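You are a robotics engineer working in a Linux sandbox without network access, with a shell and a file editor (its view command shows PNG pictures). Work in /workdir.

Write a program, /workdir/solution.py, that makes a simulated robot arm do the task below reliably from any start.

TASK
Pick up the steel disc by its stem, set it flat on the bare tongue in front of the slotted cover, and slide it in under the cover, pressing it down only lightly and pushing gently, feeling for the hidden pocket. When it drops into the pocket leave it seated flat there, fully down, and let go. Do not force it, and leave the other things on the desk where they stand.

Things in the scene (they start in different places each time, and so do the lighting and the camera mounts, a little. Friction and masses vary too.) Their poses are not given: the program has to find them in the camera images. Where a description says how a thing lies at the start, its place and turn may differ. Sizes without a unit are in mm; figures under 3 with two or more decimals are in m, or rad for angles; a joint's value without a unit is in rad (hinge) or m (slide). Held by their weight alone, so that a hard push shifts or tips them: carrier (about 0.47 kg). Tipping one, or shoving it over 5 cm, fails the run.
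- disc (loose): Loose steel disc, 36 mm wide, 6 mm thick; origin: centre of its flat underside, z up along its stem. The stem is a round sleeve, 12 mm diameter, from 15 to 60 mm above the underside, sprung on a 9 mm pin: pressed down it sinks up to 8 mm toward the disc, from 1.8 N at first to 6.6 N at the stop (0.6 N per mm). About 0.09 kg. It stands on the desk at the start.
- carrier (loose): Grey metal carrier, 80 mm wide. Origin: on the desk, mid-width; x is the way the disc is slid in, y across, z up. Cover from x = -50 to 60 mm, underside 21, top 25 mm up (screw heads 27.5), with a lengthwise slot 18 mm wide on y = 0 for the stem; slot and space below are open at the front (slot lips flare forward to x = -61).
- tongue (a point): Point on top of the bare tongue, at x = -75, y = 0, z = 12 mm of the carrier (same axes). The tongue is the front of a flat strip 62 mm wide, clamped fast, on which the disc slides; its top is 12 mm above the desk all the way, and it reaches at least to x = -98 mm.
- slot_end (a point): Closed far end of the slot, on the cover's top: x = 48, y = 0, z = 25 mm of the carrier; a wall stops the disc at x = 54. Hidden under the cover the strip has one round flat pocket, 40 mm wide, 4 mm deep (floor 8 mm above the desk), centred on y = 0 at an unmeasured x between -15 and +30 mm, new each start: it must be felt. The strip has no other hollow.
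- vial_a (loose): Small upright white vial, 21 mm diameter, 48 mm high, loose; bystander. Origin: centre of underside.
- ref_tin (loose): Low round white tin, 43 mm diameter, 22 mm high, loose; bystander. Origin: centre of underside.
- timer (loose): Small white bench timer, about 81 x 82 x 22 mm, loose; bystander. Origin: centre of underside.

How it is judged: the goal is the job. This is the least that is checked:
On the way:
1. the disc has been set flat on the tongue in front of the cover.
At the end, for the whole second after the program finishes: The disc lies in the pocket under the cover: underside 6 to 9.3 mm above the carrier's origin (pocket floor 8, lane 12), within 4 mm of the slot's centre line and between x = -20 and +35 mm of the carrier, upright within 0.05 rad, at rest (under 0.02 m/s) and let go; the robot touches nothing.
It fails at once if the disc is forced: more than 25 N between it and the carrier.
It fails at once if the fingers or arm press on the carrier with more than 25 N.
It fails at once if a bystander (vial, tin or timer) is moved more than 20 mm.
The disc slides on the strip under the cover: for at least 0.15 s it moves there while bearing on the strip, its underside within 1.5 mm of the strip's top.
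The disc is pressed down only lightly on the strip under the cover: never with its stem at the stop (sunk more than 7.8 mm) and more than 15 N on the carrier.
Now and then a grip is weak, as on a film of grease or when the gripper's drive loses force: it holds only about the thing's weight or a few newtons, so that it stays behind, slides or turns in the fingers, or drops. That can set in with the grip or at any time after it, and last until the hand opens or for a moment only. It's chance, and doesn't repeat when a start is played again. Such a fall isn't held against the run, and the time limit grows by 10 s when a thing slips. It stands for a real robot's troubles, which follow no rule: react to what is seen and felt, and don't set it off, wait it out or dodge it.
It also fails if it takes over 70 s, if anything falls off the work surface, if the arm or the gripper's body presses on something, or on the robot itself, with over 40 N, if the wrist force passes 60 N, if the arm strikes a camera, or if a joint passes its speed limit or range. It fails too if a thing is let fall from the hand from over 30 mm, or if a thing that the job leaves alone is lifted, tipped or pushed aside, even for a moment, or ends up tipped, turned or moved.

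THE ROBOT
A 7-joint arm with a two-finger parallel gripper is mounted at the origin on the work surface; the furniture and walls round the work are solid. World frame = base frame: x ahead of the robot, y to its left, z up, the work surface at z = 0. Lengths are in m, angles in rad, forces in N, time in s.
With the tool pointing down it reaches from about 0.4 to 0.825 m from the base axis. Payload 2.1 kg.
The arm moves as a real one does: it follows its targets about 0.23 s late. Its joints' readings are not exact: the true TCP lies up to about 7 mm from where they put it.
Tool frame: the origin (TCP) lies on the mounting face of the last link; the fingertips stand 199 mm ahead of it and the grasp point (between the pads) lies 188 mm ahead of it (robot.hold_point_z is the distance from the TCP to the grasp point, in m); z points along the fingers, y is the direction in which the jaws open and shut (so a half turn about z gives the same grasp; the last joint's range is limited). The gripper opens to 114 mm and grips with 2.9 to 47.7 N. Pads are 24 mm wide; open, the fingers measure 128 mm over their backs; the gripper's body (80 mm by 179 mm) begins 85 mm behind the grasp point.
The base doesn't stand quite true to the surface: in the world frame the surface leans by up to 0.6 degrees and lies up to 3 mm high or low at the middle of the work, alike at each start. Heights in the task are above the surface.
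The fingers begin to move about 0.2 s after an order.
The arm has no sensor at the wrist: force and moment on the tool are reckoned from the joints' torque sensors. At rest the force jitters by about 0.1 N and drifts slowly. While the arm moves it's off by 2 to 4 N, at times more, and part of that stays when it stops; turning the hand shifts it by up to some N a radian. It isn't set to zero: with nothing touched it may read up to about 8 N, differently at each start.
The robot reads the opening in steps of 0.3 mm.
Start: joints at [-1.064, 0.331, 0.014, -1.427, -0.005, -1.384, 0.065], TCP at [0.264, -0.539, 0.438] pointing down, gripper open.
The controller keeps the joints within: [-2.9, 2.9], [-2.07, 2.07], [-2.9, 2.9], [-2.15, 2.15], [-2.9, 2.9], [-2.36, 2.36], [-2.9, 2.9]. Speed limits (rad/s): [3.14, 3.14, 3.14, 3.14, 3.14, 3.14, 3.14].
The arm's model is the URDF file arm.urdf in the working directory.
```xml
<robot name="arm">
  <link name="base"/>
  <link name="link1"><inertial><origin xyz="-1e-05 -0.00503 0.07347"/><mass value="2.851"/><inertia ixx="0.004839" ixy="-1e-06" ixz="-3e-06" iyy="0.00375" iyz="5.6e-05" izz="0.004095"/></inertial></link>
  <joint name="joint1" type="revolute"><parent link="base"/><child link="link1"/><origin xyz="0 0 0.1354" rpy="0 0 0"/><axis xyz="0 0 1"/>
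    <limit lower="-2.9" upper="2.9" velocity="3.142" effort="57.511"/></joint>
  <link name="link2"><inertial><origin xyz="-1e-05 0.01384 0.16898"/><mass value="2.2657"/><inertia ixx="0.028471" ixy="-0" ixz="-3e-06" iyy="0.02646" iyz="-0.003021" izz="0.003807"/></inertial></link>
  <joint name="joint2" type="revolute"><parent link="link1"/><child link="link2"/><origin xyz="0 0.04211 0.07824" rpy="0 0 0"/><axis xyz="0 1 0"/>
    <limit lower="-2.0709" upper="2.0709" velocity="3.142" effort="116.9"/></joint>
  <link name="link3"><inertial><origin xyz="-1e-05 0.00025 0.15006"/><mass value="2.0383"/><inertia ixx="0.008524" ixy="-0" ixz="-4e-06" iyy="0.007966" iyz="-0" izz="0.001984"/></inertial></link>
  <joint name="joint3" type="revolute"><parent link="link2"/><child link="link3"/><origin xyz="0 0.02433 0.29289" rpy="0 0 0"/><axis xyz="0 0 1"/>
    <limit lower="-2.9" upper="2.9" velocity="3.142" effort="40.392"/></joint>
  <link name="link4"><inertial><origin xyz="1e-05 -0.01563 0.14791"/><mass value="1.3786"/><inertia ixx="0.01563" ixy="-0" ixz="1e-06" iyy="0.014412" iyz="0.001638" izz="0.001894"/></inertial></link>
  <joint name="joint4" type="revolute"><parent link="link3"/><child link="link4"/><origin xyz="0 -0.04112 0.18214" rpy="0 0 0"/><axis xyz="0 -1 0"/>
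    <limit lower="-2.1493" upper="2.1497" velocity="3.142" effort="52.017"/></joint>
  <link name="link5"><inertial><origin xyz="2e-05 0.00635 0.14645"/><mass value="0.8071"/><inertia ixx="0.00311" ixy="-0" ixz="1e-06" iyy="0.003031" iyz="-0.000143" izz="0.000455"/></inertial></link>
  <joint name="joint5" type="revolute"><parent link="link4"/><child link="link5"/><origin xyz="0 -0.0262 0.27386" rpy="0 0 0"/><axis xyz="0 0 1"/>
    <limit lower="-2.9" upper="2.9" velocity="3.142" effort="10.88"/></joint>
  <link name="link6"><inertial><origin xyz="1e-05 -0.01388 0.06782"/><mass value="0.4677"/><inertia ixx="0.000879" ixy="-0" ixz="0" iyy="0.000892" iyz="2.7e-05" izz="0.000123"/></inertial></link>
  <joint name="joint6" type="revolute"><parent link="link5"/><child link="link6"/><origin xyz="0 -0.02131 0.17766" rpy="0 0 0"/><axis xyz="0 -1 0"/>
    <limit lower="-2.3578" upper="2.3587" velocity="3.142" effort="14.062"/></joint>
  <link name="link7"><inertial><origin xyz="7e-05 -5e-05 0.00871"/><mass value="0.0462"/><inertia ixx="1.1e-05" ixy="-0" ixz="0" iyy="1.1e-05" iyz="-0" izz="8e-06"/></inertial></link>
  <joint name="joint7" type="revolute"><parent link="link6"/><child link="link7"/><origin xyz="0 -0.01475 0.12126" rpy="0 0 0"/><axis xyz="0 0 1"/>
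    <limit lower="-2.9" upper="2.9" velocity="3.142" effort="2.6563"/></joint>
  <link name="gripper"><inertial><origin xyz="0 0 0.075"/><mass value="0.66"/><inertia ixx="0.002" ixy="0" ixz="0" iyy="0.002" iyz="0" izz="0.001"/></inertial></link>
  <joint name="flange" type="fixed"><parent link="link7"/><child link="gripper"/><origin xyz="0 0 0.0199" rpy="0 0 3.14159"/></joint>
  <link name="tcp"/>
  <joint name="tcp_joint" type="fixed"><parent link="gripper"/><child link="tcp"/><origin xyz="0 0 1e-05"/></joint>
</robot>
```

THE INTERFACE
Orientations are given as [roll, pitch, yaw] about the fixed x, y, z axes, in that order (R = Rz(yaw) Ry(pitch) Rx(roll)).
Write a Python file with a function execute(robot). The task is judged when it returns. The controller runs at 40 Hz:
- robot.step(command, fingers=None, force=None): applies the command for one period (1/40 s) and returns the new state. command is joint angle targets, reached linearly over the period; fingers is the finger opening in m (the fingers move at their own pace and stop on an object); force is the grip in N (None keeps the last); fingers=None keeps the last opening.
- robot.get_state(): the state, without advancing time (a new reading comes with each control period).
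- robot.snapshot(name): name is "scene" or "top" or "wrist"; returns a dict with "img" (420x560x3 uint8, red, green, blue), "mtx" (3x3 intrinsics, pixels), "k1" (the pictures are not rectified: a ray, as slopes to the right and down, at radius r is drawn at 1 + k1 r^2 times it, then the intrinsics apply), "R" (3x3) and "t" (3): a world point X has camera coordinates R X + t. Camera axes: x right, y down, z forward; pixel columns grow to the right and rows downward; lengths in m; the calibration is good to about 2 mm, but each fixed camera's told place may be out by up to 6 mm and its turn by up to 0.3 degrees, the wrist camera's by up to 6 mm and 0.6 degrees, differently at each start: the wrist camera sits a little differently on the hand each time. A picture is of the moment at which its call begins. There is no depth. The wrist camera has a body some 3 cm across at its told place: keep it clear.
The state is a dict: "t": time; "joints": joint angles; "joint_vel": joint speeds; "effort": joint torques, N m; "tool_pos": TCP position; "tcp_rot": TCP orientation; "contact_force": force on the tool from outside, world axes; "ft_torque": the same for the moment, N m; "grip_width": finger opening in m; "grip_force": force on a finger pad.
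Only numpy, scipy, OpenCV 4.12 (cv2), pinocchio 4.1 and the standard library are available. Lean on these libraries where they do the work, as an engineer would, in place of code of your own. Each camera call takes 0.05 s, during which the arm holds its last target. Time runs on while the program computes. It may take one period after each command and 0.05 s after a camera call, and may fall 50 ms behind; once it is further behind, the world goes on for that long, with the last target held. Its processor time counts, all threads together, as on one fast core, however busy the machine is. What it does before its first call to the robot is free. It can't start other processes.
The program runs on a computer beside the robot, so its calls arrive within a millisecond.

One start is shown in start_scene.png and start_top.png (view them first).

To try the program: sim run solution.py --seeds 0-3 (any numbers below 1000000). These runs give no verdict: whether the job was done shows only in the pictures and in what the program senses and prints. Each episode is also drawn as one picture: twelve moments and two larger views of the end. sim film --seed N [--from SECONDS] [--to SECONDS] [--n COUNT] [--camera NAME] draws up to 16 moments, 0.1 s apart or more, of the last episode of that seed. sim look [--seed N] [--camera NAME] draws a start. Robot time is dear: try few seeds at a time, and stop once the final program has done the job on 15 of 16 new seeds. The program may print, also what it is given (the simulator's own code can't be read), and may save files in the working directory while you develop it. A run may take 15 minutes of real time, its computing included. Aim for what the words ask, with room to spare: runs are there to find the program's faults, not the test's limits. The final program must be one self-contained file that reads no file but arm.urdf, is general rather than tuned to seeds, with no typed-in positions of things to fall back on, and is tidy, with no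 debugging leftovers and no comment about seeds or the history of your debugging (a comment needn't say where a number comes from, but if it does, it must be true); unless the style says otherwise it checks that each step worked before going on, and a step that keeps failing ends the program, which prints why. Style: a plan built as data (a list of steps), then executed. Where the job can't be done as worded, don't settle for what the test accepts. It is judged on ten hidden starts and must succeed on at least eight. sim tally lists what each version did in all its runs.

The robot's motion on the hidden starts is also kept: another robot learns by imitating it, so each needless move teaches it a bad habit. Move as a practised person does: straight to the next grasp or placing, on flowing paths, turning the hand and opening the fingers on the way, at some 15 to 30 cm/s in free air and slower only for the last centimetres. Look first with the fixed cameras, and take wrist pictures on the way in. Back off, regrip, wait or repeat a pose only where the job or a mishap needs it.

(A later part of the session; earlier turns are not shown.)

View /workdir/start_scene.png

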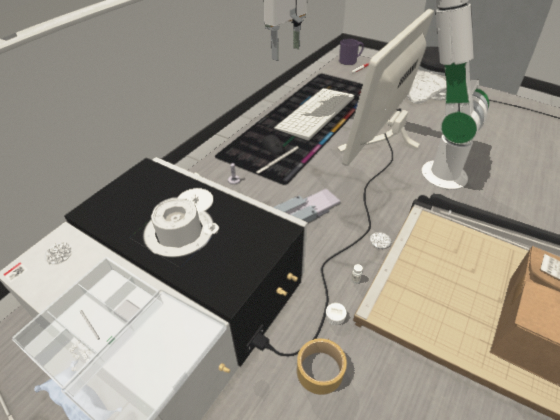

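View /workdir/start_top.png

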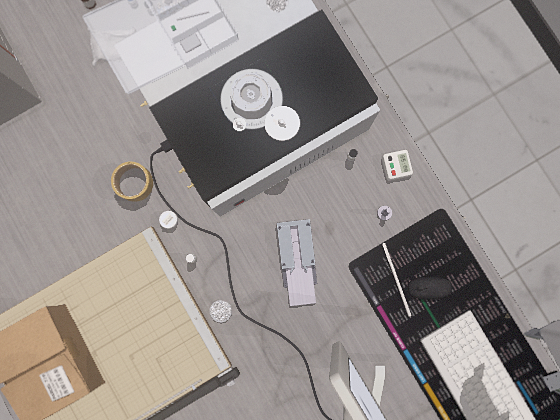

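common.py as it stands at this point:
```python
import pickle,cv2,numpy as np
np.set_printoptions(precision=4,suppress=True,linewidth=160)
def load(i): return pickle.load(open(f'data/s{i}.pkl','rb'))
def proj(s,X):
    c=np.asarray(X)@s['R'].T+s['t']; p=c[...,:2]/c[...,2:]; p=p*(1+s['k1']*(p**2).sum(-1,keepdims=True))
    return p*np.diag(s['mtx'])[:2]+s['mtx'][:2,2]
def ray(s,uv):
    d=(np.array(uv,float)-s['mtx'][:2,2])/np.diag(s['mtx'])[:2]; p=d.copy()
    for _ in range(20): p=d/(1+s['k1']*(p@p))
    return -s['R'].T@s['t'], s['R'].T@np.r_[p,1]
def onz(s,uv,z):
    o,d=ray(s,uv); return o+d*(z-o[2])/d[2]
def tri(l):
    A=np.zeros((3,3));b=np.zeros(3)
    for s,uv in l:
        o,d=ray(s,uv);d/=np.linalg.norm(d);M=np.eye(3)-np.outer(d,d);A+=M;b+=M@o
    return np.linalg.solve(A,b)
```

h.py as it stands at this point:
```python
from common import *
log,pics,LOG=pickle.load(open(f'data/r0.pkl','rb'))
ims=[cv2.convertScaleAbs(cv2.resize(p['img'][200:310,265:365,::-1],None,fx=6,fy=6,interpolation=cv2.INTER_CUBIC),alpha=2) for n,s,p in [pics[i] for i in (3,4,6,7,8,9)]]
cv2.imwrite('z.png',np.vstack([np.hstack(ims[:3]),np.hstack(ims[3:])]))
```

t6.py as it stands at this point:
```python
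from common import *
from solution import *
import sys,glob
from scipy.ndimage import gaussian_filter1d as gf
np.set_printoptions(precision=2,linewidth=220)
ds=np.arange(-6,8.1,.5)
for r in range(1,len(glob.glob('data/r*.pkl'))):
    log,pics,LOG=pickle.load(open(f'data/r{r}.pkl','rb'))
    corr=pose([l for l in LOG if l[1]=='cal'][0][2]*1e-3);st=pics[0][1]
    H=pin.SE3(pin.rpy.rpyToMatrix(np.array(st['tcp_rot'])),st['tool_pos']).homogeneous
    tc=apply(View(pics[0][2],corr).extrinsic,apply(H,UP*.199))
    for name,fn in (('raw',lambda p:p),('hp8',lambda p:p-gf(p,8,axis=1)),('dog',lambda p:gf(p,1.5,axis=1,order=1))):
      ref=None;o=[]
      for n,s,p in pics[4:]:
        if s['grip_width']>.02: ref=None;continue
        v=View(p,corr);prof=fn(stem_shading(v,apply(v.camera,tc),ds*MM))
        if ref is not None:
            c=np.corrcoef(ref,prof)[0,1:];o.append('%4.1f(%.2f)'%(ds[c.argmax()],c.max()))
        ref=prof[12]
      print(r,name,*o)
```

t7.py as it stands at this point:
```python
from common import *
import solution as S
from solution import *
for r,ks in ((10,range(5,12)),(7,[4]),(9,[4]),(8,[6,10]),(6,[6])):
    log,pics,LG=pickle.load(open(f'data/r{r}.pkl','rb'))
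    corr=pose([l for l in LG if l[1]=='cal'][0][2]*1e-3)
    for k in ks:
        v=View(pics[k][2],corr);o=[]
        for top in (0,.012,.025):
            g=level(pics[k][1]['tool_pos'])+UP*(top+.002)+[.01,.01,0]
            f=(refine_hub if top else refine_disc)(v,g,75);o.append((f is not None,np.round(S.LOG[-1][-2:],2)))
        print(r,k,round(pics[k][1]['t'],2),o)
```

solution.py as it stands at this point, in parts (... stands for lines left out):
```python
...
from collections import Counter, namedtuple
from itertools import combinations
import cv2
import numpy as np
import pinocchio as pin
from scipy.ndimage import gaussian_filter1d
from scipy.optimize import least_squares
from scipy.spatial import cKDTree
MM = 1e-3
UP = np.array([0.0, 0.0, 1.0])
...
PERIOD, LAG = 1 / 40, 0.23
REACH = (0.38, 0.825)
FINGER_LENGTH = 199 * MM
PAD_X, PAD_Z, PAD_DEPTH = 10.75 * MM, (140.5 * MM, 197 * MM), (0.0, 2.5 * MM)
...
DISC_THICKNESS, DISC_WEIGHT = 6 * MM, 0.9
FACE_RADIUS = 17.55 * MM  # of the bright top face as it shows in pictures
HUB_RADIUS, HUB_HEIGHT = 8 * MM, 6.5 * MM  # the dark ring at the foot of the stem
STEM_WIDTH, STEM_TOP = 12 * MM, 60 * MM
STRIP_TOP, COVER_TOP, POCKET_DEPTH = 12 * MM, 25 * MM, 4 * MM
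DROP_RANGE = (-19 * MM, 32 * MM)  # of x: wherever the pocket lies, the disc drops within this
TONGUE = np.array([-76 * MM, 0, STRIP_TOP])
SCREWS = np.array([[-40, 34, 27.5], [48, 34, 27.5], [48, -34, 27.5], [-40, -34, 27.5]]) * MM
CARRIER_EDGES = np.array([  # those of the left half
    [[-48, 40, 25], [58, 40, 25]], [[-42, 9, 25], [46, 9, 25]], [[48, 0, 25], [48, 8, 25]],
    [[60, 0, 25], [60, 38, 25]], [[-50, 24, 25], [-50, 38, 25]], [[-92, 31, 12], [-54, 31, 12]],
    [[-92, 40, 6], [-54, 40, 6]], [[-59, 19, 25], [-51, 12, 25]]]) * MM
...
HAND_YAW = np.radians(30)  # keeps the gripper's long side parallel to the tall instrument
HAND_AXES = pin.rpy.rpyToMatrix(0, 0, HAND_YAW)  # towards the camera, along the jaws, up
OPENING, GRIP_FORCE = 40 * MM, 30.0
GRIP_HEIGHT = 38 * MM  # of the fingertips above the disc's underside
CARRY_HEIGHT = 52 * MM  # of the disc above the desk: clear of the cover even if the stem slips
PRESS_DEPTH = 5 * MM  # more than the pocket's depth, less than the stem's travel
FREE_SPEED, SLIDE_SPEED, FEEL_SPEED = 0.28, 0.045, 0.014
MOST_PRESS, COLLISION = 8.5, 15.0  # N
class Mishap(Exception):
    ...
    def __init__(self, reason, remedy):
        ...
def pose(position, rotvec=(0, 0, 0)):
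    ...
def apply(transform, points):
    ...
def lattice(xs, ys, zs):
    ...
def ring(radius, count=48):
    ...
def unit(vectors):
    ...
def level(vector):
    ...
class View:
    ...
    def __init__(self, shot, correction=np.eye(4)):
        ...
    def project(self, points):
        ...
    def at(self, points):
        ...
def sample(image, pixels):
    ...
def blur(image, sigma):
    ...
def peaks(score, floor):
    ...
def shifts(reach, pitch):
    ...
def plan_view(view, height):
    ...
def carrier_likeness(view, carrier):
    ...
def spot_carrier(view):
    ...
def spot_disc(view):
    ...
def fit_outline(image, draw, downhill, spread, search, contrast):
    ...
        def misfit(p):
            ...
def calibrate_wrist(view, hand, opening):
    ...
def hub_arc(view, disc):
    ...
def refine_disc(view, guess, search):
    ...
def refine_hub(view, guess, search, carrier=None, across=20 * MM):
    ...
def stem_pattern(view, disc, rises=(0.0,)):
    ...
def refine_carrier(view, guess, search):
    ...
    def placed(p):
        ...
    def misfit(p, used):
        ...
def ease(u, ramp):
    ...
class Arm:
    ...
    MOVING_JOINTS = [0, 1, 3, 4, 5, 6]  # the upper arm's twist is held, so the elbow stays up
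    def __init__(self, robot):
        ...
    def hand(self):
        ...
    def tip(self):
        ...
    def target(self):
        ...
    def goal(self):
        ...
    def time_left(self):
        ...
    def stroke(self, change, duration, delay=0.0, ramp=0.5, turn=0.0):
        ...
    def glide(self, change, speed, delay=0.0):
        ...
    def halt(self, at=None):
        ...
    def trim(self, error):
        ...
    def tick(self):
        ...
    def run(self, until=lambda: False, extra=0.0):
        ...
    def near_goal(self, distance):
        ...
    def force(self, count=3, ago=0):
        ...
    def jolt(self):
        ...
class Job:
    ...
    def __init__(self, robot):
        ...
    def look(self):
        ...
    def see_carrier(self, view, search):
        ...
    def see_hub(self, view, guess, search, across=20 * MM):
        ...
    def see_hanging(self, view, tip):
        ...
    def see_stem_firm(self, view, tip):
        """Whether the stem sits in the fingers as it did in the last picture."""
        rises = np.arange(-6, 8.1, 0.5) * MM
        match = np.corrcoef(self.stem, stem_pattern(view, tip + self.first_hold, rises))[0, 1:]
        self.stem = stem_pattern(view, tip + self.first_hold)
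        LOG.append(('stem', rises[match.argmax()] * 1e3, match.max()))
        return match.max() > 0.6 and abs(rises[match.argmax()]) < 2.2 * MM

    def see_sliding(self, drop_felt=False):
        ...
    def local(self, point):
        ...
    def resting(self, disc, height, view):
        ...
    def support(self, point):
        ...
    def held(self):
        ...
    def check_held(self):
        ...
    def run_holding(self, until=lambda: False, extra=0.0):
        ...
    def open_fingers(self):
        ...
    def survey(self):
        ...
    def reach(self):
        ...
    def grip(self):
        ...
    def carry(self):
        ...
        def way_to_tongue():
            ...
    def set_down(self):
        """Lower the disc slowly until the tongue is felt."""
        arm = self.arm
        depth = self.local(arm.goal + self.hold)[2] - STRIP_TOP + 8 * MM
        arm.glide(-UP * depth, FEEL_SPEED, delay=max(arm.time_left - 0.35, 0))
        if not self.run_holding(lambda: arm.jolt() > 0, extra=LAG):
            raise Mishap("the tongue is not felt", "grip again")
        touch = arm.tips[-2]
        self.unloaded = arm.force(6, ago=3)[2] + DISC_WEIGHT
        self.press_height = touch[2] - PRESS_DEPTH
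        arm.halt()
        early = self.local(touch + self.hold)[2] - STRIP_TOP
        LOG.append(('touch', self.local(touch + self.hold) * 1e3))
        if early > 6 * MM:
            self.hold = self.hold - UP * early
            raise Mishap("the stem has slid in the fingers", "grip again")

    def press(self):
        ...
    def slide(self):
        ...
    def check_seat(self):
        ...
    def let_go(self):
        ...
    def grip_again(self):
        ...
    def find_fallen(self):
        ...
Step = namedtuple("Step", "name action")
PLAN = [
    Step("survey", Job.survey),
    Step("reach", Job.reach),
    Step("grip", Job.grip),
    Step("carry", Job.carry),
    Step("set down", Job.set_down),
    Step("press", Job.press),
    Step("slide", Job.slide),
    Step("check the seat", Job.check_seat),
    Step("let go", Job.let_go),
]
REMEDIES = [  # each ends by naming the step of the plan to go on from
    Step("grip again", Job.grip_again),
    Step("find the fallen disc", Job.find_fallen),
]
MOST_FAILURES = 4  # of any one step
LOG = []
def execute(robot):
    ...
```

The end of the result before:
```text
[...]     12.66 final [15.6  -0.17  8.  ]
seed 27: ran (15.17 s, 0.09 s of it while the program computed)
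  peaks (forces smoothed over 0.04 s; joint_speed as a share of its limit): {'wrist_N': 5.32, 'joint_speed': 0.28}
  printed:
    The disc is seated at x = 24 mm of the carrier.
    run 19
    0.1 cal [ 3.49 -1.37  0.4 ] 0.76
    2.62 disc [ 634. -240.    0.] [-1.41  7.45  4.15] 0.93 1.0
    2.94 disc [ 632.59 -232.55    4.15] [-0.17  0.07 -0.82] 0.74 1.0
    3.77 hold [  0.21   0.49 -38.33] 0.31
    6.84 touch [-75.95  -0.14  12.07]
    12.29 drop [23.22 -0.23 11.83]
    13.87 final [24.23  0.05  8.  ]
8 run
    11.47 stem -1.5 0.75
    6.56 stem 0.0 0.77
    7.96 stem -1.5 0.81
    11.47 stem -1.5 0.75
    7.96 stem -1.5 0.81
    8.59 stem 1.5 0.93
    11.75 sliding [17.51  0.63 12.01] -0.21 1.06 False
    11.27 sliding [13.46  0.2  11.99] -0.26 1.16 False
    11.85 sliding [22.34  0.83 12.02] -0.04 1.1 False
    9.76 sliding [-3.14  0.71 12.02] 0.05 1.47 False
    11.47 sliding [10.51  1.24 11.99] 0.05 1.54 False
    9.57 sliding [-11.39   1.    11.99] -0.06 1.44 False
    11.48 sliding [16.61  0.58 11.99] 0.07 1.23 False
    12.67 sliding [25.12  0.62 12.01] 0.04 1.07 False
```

```bash
cd /workdir; python3 show.py 17; cat > h.py <<'E'
from common import *
log,pics,LOG=pickle.load(open(f'data/r17.pkl','rb'))
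ims=[cv2.convertScaleAbs(cv2.resize(p['img'][170:290,255:355,::-1],None,fx=4,fy=4,interpolation=cv2.INTER_CUBIC),alpha=1.6) for n,s,p in pics[5:13]]
cv2.imwrite('z.png',np.vstack([np.hstack(ims[:4]),np.hstack(ims[4:8])]))
for l in LOG:
    if l[1] in('stem','sliding'): print(l)
E
python3 h.py
```

View /workdir/z.png

View /workdir/z2.png

```text
(7.1917, 'sliding', array([-76.2663,  -0.5142,  11.9939]), np.float64(0.056421169069453825), np.float64(-0.21960519502345024), False)
(7.1917, 'stem', np.float64(0.5), np.float64(0.8893138078540979))
(8.5917, 'sliding', array([-30.1194,  -0.1401,  12.0128]), np.float64(0.11572943918175538), np.float64(-0.33273393393324635), False)
(8.5917, 'stem', np.float64(1.5), np.float64(0.9326320613485675))
(9.1417, 'sliding', array([-17.4832,   0.106 ,  12.0205]), np.float64(-0.12333146928583671), np.float64(-0.07745190536882353), False)
(9.1417, 'stem', np.float64(-0.5), np.float64(0.9402282556677711))
(10.0417, 'sliding', array([-5.9595, -0.3188, 12.0041]), np.float64(0.07289776058866382), np.float64(-0.2198608165501463), False)
(10.0417, 'stem', np.float64(-1.0), np.float64(0.9269226526285665))
(10.9917, 'sliding', array([ 6.3235, -0.3481, 12.0022]), np.float64(-0.06861899343513223), np.float64(-0.4245627510850962), False)
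(10.9917, 'stem', np.float64(0.5), np.float64(0.9486280002612475))
(11.4667, 'sliding', array([10.5106,  1.2426, 11.9936]), np.float64(0.04539294762595514), np.float64(1.5440231175400752), False)
(11.4667, 'stem', np.float64(-1.5), np.float64(0.7482296111191814))
```

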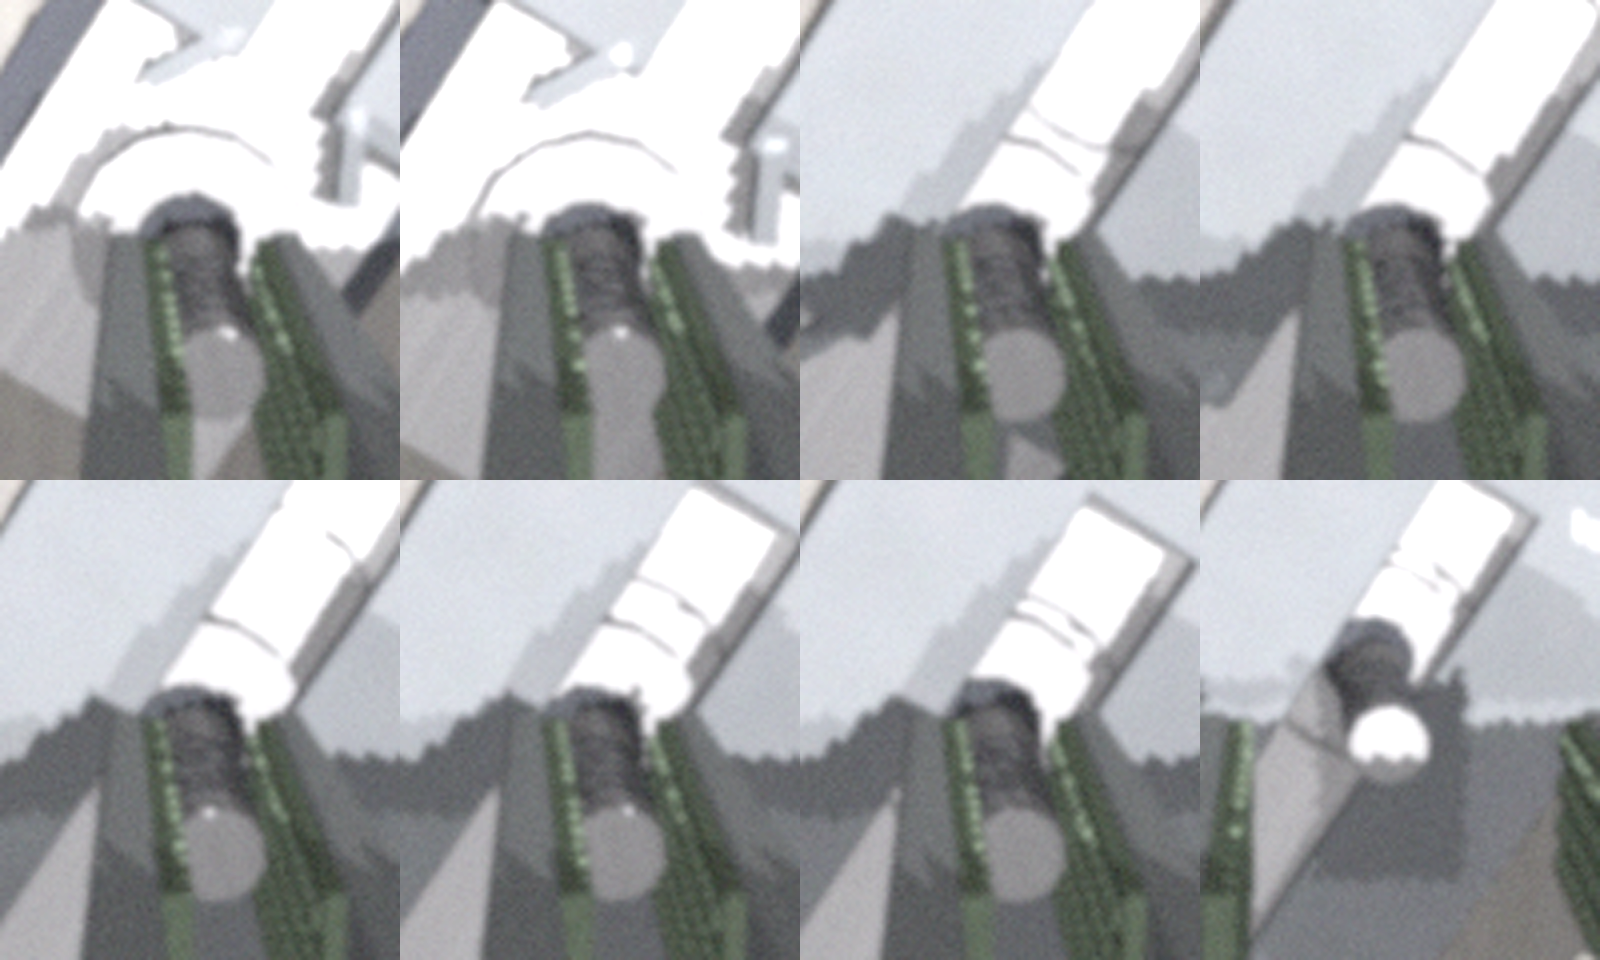

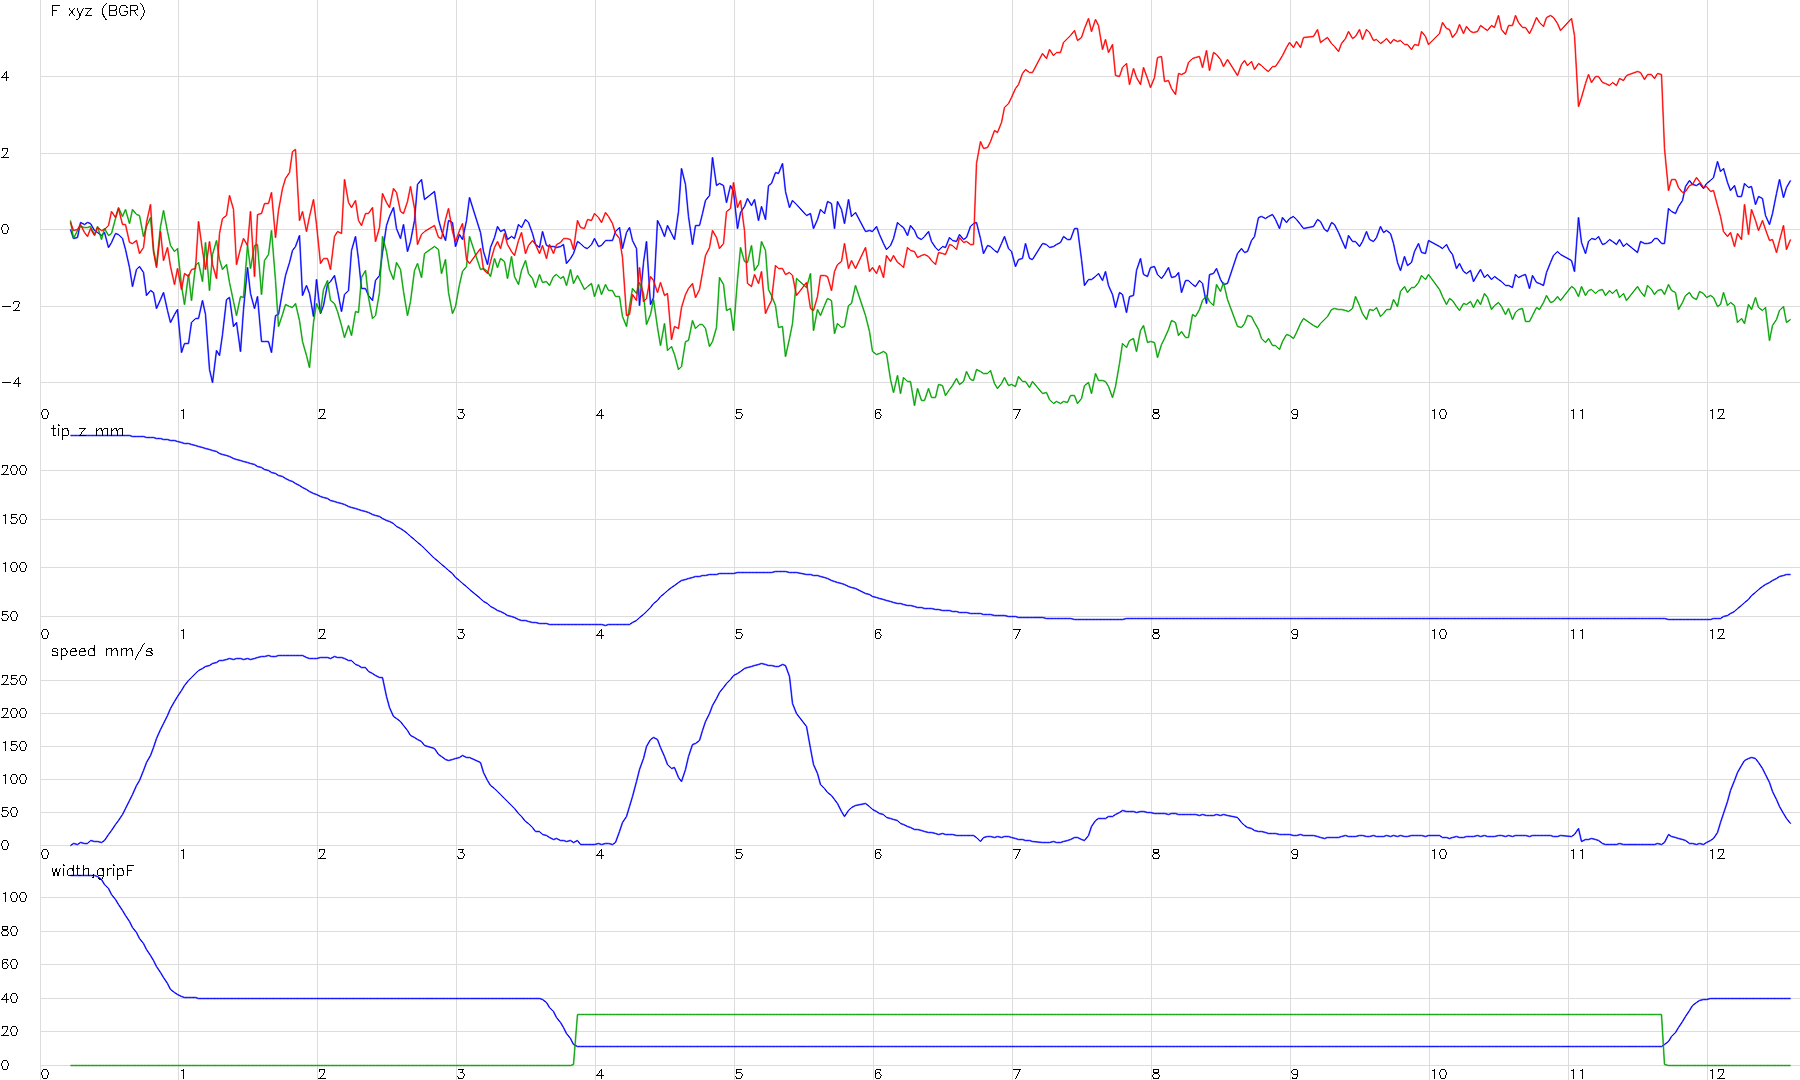

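```bash
cd /workdir; cat > t8.py <<'E'
from common import *
import glob
for r in range(1,len(glob.glob('data/r*.pkl'))):
    log,pics,LOG=pickle.load(open(f'data/r{r}.pkl','rb'))
    d=[l[0] for l in LOG if l[1]=='drop'];sl=[l[0] for l in LOG if l[1]=='==' and l[2]=='slide']
    if len(d)!=1 or len(sl)!=1: continue
    F=np.array([s['contact_force'][2] for q,f,s in log]);P=np.array([s['tool_pos'] for q,f,s in log]);t=np.array([s['t'] for q,f,s in log])
    c=np.zeros(len(F));th=c.copy()
    for i in range(8,len(F)): c[i]=F[i-1:i+1].mean()-F[i-5:i-2].mean();th[i]=.9+18*np.linalg.norm(P[i]-P[i-4])/.1
    k=(t>sl[0])&(t<d[0]-.1);k2=abs(t-d[0])<.1;tt=[l[0] for l in LOG if l[1]=='touch'][0];s0=[l[0] for l in LOG if l[1]=='==' and l[2]=='set down'][0]
    k3=(t>s0)&(t<tt-.08);k4=abs(t-tt)<.1
    print(r,'slide noise/th %.2f drop/th %.2f (%.2f N) | descent noise/th %.2f touch/th %.2f'%((-c[k]/th[k]).max(),(-c[k2]/th[k2]).max(),c[k2].min(),(c[k3]/th[k3]).max(),(c[k4]/th[k4]).max()))
E
python3 t8.py
sed -i 's/match.max() > 0.6 and abs(rises\[match.argmax()\]) < 2.2 \* MM/match.max() > 0.5 and abs(rises[match.argmax()]) < 2.7 * MM/; s/if early > 6 \* MM/if early > 9 * MM/' solution.py
cp solution.py logged.py; grep -v "LOG" logged.py > solution.py; awk 'length>100{print FILENAME": "FNR}' solution.py; sed -n '18,52p;/^class Job/,$p' solution.py
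```

```text
1 slide noise/th 0.42 drop/th 2.06 (-2.32 N) | descent noise/th 0.26 touch/th 2.51
2 slide noise/th 0.49 drop/th 1.37 (-1.59 N) | descent noise/th 0.38 touch/th 2.51
3 slide noise/th 0.65 drop/th 1.50 (-1.72 N) | descent noise/th 0.42 touch/th 3.11
4 slide noise/th 0.43 drop/th 1.88 (-2.18 N) | descent noise/th 0.25 touch/th 2.49
5 slide noise/th 0.43 drop/th 1.64 (-1.88 N) | descent noise/th 0.37 touch/th 2.56
6 slide noise/th 0.48 drop/th 1.56 (-1.79 N) | descent noise/th 0.22 touch/th 2.42
7 slide noise/th 0.60 drop/th 1.96 (-2.19 N) | descent noise/th 0.25 touch/th 2.61
9 slide noise/th 0.56 drop/th 1.83 (-2.15 N) | descent noise/th 0.37 touch/th 2.61
12 slide noise/th 0.62 drop/th 1.75 (-2.06 N) | descent noise/th 0.26 touch/th 2.65
13 slide noise/th 0.80 drop/th 1.91 (-2.23 N) | descent noise/th 0.31 touch/th 2.39
14 slide noise/th 0.68 drop/th 1.66 (-1.90 N) | descent noise/th 0.74 touch/th 2.81
15 slide noise/th 0.56 drop/th 2.05 (-2.27 N) | descent noise/th 0.54 touch/th 2.52
16 slide noise/th 0.42 drop/th 1.92 (-2.22 N) | descent noise/th 0.48 touch/th 2.35
17 slide noise/th 0.44 drop/th 1.63 (-2.04 N) | descent noise/th 0.26 touch/th 2.38
18 slide noise/th 0.77 drop/th 1.56 (-1.81 N) | descent noise/th 0.43 touch/th 2.76
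19 slide noise/th 0.63 drop/th 2.09 (-2.41 N) | descent noise/th 0.45 touch/th 2.24
MM = 1e-3
UP = np.array([0.0, 0.0, 1.0])

# The robot.
PERIOD, LAG = 1 / 40, 0.23
REACH = (0.38, 0.825)
FINGER_LENGTH = 199 * MM
PAD_X, PAD_Z, PAD_DEPTH = 10.75 * MM, (140.5 * MM, 197 * MM), (0.0, 2.5 * MM)

# The disc, and the carrier in its own frame.
DISC_THICKNESS, DISC_WEIGHT = 6 * MM, 0.9
FACE_RADIUS = 17.55 * MM  # of the bright top face as it shows in pictures
HUB_RADIUS, HUB_HEIGHT = 8 * MM, 6.5 * MM  # the dark ring at the foot of the stem
STEM_WIDTH, STEM_TOP = 12 * MM, 60 * MM
STRIP_TOP, COVER_TOP, POCKET_DEPTH = 12 * MM, 25 * MM, 4 * MM
DROP_RANGE = (-19 * MM, 32 * MM)  # of x: wherever the pocket lies, the disc drops within this
TONGUE = np.array([-76 * MM, 0, STRIP_TOP])
SCREWS = np.array([[-40, 34, 27.5], [48, 34, 27.5], [48, -34, 27.5], [-40, -34, 27.5]]) * MM
CARRIER_EDGES = np.array([  # those of the left half
    [[-48, 40, 25], [58, 40, 25]], [[-42, 9, 25], [46, 9, 25]], [[48, 0, 25], [48, 8, 25]],
    [[60, 0, 25], [60, 38, 25]], [[-50, 24, 25], [-50, 38, 25]], [[-92, 31, 12], [-54, 31, 12]],
    [[-92, 40, 6], [-54, 40, 6]], [[-59, 19, 25], [-51, 12, 25]]]) * MM

# How the job is done.
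HAND_YAW = np.radians(30)  # keeps the gripper's long side parallel to the tall instrument
HAND_AXES = pin.rpy.rpyToMatrix(0, 0, HAND_YAW)  # towards the camera, along the jaws, up
OPENING, GRIP_FORCE = 40 * MM, 30.0
GRIP_HEIGHT = 38 * MM  # of the fingertips above the disc's underside
CARRY_HEIGHT = 52 * MM  # of the disc above the desk: clear of the cover even if the stem slips
PRESS_DEPTH = 5 * MM  # more than the pocket's depth, less than the stem's travel
FREE_SPEED, SLIDE_SPEED, FEEL_SPEED = 0.28, 0.045, 0.014
MOST_PRESS, COLLISION = 8.5, 15.0  # N


class Mishap(Exception):
class Job:
    """The steps of the job, and what is known about the disc and the carrier so far.

    A step returns None to go on down the plan, or the name of a step to skip to.
    """

    def __init__(self, robot):
        self.robot, self.arm = robot, Arm(robot)
        self.wrist_correction = np.eye(4)
        self.tip_in_camera = None
        self.carrier = None  # its pose
        self.disc = None  # the centre of its underside, as last seen or felt
        self.hold = None  # from the fingertips to the disc's underside while it is held
        self.first_hold = None  # the same, when the fingers closed
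        self.stem = None  # the stem's pattern in the last picture since then
        self.press_height = None  # of the fingertips while they press the disc on the strip
        self.unloaded = None  # the upward force read with nothing pressed or carried
        self.direction = 1  # of the search along the slot

    # What is seen and felt.

    def look(self):
        """A wrist picture, and where the fingertips were when it was taken."""
        view = View(self.robot.snapshot("wrist"), self.wrist_correction)
        return view, apply(view.camera, self.tip_in_camera)

    def see_carrier(self, view, search):
        found = refine_carrier(view, self.carrier, search)
        if found is not None:
            self.carrier = found
        return found is not None

    def see_hub(self, view, guess, search, across=20 * MM):
        """The disc's place, or None, if it stands on the strip or the cover near `guess`."""
        x, _, z = self.local(guess)
        in_slot = x > -65 * MM and z < COVER_TOP - POCKET_DEPTH
        return refine_hub(view, guess, search, self.carrier if in_slot else None, across)

    def see_hanging(self, view, tip):
        """Whether the carried disc still hangs in the fingers as it was taken."""
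        self.stem = stem_pattern(view, tip + self.first_hold)
        found = refine_hub(view, tip + self.hold, 3)
        if found is None or np.linalg.norm(found - tip - self.hold) > 1.5 * MM:
            return False
        self.hold = found - tip
        return True

    def see_stem_firm(self, view, tip):
        """Whether the stem sits in the fingers as it did in the last picture."""
        rises = np.arange(-6, 8.1, 0.5) * MM
        match = np.corrcoef(self.stem, stem_pattern(view, tip + self.first_hold, rises))[0, 1:]
        self.stem = stem_pattern(view, tip + self.first_hold)
        return match.max() > 0.5 and abs(rises[match.argmax()]) < 2.7 * MM

    def see_sliding(self, drop_felt=False):
        """Check the grip on the pressed disc, and update the carrier and the hold, from a picture.

        Returns whether the disc is in the pocket. After a felt drop the hub must have sunk, which
        at the strip's level looks like a move towards the camera. A drop that was missed, as in a
        regrip, shows in that the carrier has begun to come along.
        """
        view, tip = self.look()
        before = self.local(tip)
        self.see_carrier(view, 30)
        dragged = (before - self.local(tip))[0] * self.direction
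        guess = self.resting(tip + self.hold, STRIP_TOP, view)
        found = self.see_hub(view, guess, 4.5, across=0.1 * MM)
        self.hold = (guess if found is None else found) - tip
        closer = (tip + self.hold - guess) @ HAND_AXES[:, 0]
        in_range = self.held()[0] > DROP_RANGE[0]
        if in_range and dragged > 2.5 * MM:
            return True
        if not self.see_stem_firm(view, tip) or abs(closer) > 2.5 * MM:
            raise Mishap("the stem has slipped in the fingers", "grip again")
        return in_range and drop_felt and (found is None or closer > 0.5 * MM)

    def local(self, point):
        return apply(np.linalg.inv(self.carrier), point)

    def resting(self, disc, height, view):
        """Where a disc would be that looks the same in the view, but is `height` up the carrier."""
        sight = disc + UP * HUB_HEIGHT - view.camera[:3, 3]
        return disc + sight * (height - self.local(disc)[2]) / (sight @ self.carrier[:3, 2])

    def support(self, point):
        """How high up the carrier a disc at this place stands; 0 beside the carrier."""
        x, y, _ = self.local(point) / MM
        if -50 < x < 60 and 4.5 < abs(y) < 40:
            return COVER_TOP
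        return STRIP_TOP if -105 < x < 60 and abs(y) < 31 else 0.0

    def held(self):
        """Where the held disc is, in the carrier's frame."""
        return self.local(self.arm.tip + self.hold)

    def check_held(self):
        if self.arm.state["grip_width"] < STEM_WIDTH - 3 * MM:
            self.disc = self.arm.tips[-4] + self.hold
            on_strip = self.support(self.disc) == STRIP_TOP and self.held()[2] < COVER_TOP - 8 * MM
            raise Mishap("the disc has slipped out of the fingers",
                         "grip again" if on_strip else "find the fallen disc")

    def run_holding(self, until=lambda: False, extra=0.0):
        return self.arm.run(lambda: self.check_held() or until(), extra)

    def open_fingers(self):
        arm = self.arm
        arm.fingers = OPENING
        if not arm.run(lambda: arm.state["grip_width"] > 2 * STEM_WIDTH, extra=1.5):
            raise Mishap("the fingers do not open", None)

    # The steps.

    def survey(self):
        """Calibrate the wrist camera on the pads; find the disc and the carrier from overhead."""
        arm = self.arm
        wrist, top = View(self.robot.snapshot("wrist")), View(self.robot.snapshot("top"))
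        correction = calibrate_wrist(wrist, arm.hand, arm.state["grip_width"])
        self.carrier, self.disc = spot_carrier(top), spot_disc(top)
        for name, found in (("pads", correction), ("carrier", self.carrier), ("disc", self.disc)):
            if found is None:
                raise Mishap(f"the cameras do not find the {name}", "survey")
        self.wrist_correction = correction
        self.tip_in_camera = apply(correction @ wrist.extrinsic, arm.tip)

    def reach(self):
        """Swing over and down round the stem, correcting by two pictures on the way."""
        arm = self.arm
        arm.fingers = OPENING
        way = self.disc + UP * GRIP_HEIGHT - arm.goal
        duration = max(np.linalg.norm(way[:2]) / FREE_SPEED / 0.7, 0.75)
        descent = min(-way[2], 0.11)
        arm.stroke(level(way), duration, ramp=0.3)
        arm.stroke(UP * (way[2] + descent), duration, turn=HAND_YAW - arm.target[3])
        arm.stroke(-UP * descent, 1.35, delay=duration - 0.75)
        seen = False
        for distance in (0.085, 0.04):
            arm.run(lambda: arm.near_goal(distance), extra=LAG)
            view, search = self.look()[0], 12 if seen else 30
            if self.support(self.disc):
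                found = self.see_hub(view, self.disc, search)
            else:
                found = refine_disc(view, self.disc, search)
            if found is not None:
                arm.stroke(found - self.disc, 0.35)
                self.disc, seen = found, True
        if not seen:
            raise Mishap("the disc is not where it was expected", "find the fallen disc")
        if not arm.run(lambda: arm.near_goal(10 * MM), extra=1.0):
            raise Mishap("the hand does not get down to the stem", None)

    def grip(self):
        """Close on the stem. A disc that stands on the strip already needs no carrying."""
        arm = self.arm
        arm.fingers = 0.0
        arm.run(lambda: arm.state["grip_width"] < STEM_WIDTH, extra=1.0)
        arm.run(extra=2 * PERIOD)
        if abs(arm.state["grip_width"] - STEM_WIDTH) > 3 * MM:
            raise Mishap("the fingers have missed the stem", "find the fallen disc")
        jaws = HAND_AXES[:, 1]
        self.hold = self.disc - arm.tip
        self.hold = self.first_hold = self.hold - jaws * (self.hold @ jaws)
        if self.support(self.disc) != STRIP_TOP:
            return None
        view, tip = self.look()
        self.stem = stem_pattern(view, tip + self.first_hold)
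        self.press_height, self.unloaded = arm.tip[2] - PRESS_DEPTH, arm.force()[2]
        return "press"

    def carry(self):
        """Lift the disc and bring it to just above the tongue, watching it and the carrier."""
        arm = self.arm

        def way_to_tongue():
            return apply(self.carrier, TONGUE + UP * 7 * MM) - self.hold - arm.goal

        arm.stroke(UP * CARRY_HEIGHT, 0.6)
        way = way_to_tongue()
        duration = max(np.linalg.norm(way[:2]) / FREE_SPEED / 0.6, 0.9)
        arm.stroke(level(way), duration, delay=0.3, ramp=0.4)
        arm.stroke(UP * way[2], 0.9, delay=duration - 0.15)
        self.run_holding(lambda: arm.time_left < 0.9)
        seen = False
        for distance in (0.055, 0.02):
            self.run_holding(lambda: arm.near_goal(distance), extra=LAG)
            view, tip = self.look()
            seen |= self.see_carrier(view, 10 if seen else 36)
            if not self.see_hanging(view, tip):
                break
            arm.stroke(way_to_tongue(), 0.35)
        else:
            if seen:
                return
        print("The disc or the carrier is not seen as expected: feeling down from higher up.")
        arm.halt()
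        arm.stroke(UP * (arm.tip[2] - arm.goal[2]), 0.1)
        arm.stroke(level(way_to_tongue()), 0.5)
        self.run_holding(extra=LAG)
        if not self.see_carrier(self.look()[0], 36):
            raise Mishap("the wrist camera does not find the carrier", None)
        arm.stroke(level(way_to_tongue()), 0.35)

    def set_down(self):
        """Lower the disc slowly until the tongue is felt."""
        arm = self.arm
        depth = self.local(arm.goal + self.hold)[2] - STRIP_TOP + 8 * MM
        arm.glide(-UP * depth, FEEL_SPEED, delay=max(arm.time_left - 0.35, 0))
        if not self.run_holding(lambda: arm.jolt() > 0, extra=LAG):
            raise Mishap("the tongue is not felt", "grip again")
        touch = arm.tips[-2]
        self.unloaded = arm.force(6, ago=3)[2] + DISC_WEIGHT
        self.press_height = touch[2] - PRESS_DEPTH
        arm.halt()
        early = self.local(touch + self.hold)[2] - STRIP_TOP
        if early > 9 * MM:
            self.hold = self.hold - UP * early
            raise Mishap("the stem has slid in the fingers", "grip again")

    def press(self):
        """Load the stem's spring lightly, and check that the grip bears that."""
        arm = self.arm
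        arm.stroke(UP * (self.press_height - arm.goal[2]), 0.15)
        self.run_holding(lambda: arm.tip[2] < self.press_height + 1 * MM, extra=1.0)
        self.hold = self.hold + UP * (self.press_height + PRESS_DEPTH - arm.tip[2])
        self.see_sliding()

    def slide(self):
        """Push the disc along the slot's centre line until the stem's spring suddenly unloads."""
        arm, sign = self.arm, self.direction
        if self.held()[0] < -60 * MM and abs(self.held()[1]) > 2.5 * MM:
            arm.glide(level(apply(self.carrier, TONGUE) - self.hold - arm.tip), SLIDE_SPEED)
            self.run_holding(extra=LAG)
        x, end = self.held()[0], DROP_RANGE[1 if sign > 0 else 0]
        along = unit(level(self.carrier[:3, 0])) * sign
        arm.glide(along * (abs(end - x) + 10 * MM), FEEL_SPEED)
        run_up = DROP_RANGE[0] - 3 * MM - x
        if sign > 0 and run_up > 10 * MM:
            arm.glide(along * run_up * (1 - FEEL_SPEED / SLIDE_SPEED), SLIDE_SPEED - FEEL_SPEED)
        next_look = max(x + sign * 8 * MM, DROP_RANGE[0] - 12 * MM)
        while arm.time_left > 0 and sign * (end - x) > 0:
            if arm.force()[2] - self.unloaded > MOST_PRESS:
                self.press_height += 0.05 * MM
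            arm.trim(UP * (self.press_height - arm.tip[2]) - self.carrier[:3, 1] * self.held()[1])
            arm.tick()
            self.check_held()
            x = self.held()[0]
            if arm.jolt() < 0:
                arm.halt(at=arm.tip + along * 1 * MM)
                return None
            if sign * (x - next_look) > 0:
                if self.see_sliding():
                    arm.halt(at=arm.tip)
                    self.run_holding(extra=LAG)
                    return "let go"
                next_look = x + sign * 12 * MM
        arm.halt(at=arm.tip)
        self.run_holding(extra=LAG)
        if self.see_sliding():
            return "let go"
        self.direction = -sign
        raise Mishap("no pocket was felt along the slot", "slide")

    def check_seat(self):
        """Tell a drop from a slip of the grip or a flicker of the force."""
        self.run_holding(extra=LAG)
        if not self.see_sliding(drop_felt=True):
            raise Mishap("the press gave way but the disc has not dropped", "slide")

    def let_go(self):
        """Open, rise clear of the stem, and check that the disc has stayed in the slot."""
        arm = self.arm
        self.disc = arm.tip + self.hold
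        self.open_fingers()
        arm.stroke(UP * 50 * MM, 0.6)
        arm.run(lambda: arm.near_goal(4 * MM), extra=1.0)
        view = self.look()[0]
        self.see_carrier(view, 10)
        found = self.see_hub(view, self.resting(self.disc, STRIP_TOP - POCKET_DEPTH, view), 8)
        if found is None or np.linalg.norm(level(found - self.disc)) > 6 * MM:
            raise Mishap("the disc is not seen where it was left", None)
        print(f"The disc is seated at x = {self.local(found)[0] / MM:.0f} mm of the carrier.")

    def grip_again(self):
        """With the disc on the strip: let it stand free, and take the stem afresh."""
        arm = self.arm
        arm.halt(at=arm.tip)
        self.disc = apply(self.carrier, np.r_[self.held()[:2], STRIP_TOP])
        self.open_fingers()
        arm.stroke(UP * (self.disc[2] + GRIP_HEIGHT - arm.goal[2]), 0.3)
        arm.run(extra=LAG)
        view = self.look()[0]
        self.see_carrier(view, 20)
        found = self.see_hub(view, self.disc, 15)
        if found is None:
            raise Mishap("the disc is not between the fingers", "find the fallen disc")
        self.disc = found
        arm.stroke(self.disc + UP * GRIP_HEIGHT - arm.goal, 0.3)
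        arm.run(lambda: arm.near_goal(1.5 * MM), extra=LAG)
        return "grip"

    def find_fallen(self):
        """Look for the disc standing near where it was lost, on the desk or on the carrier."""
        arm = self.arm
        arm.halt()
        arm.fingers = OPENING
        lost = self.disc
        for clearance in (25 * MM, 80 * MM):
            height = self.carrier[2, 3] + self.support(lost) + STEM_TOP + clearance
            arm.stroke(UP * max(height - arm.goal[2], 0), 0.4)
            arm.stroke(level(lost - arm.goal), 0.7, delay=0.2)
            arm.run(extra=LAG)
            view = self.look()[0]
            self.see_carrier(view, 36)
            for top in (0.0, STRIP_TOP, COVER_TOP):
                guess = apply(self.carrier, np.r_[self.local(lost)[:2], top])
                found = (refine_hub if top else refine_disc)(view, guess, 75)
                if found is not None and self.support(found) == top:
                    self.disc = found
                    return "reach"
        raise Mishap("the disc is not seen standing upright", None)


Step = namedtuple("Step", "name action")

PLAN = [
    Step("survey", Job.survey),
    Step("reach", Job.reach),
    Step("grip", Job.grip),
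    Step("carry", Job.carry),
    Step("set down", Job.set_down),
    Step("press", Job.press),
    Step("slide", Job.slide),
    Step("check the seat", Job.check_seat),
    Step("let go", Job.let_go),
]
REMEDIES = [  # each ends by naming the step of the plan to go on from
    Step("grip again", Job.grip_again),
    Step("find the fallen disc", Job.find_fallen),
]
MOST_FAILURES = 4  # of any one step


def execute(robot):
    job, failures = Job(robot), Counter()
    actions = dict(PLAN + REMEDIES)
    following = {step.name: after.name for step, after in zip(PLAN, PLAN[1:])}
    name = PLAN[0].name
    while name is not None:
        try:
            name = actions[name](job) or following.get(name)
        except Mishap as mishap:
            failures[name] += 1
            if mishap.remedy is None or failures[name] >= MOST_FAILURES:
                print(f"Giving up at '{name}': {mishap}.")
                robot.step(job.arm.state["joints"])
                return
            print(f"At '{name}': {mishap}. Next: {mishap.remedy}.")
            name = mishap.remedy
```

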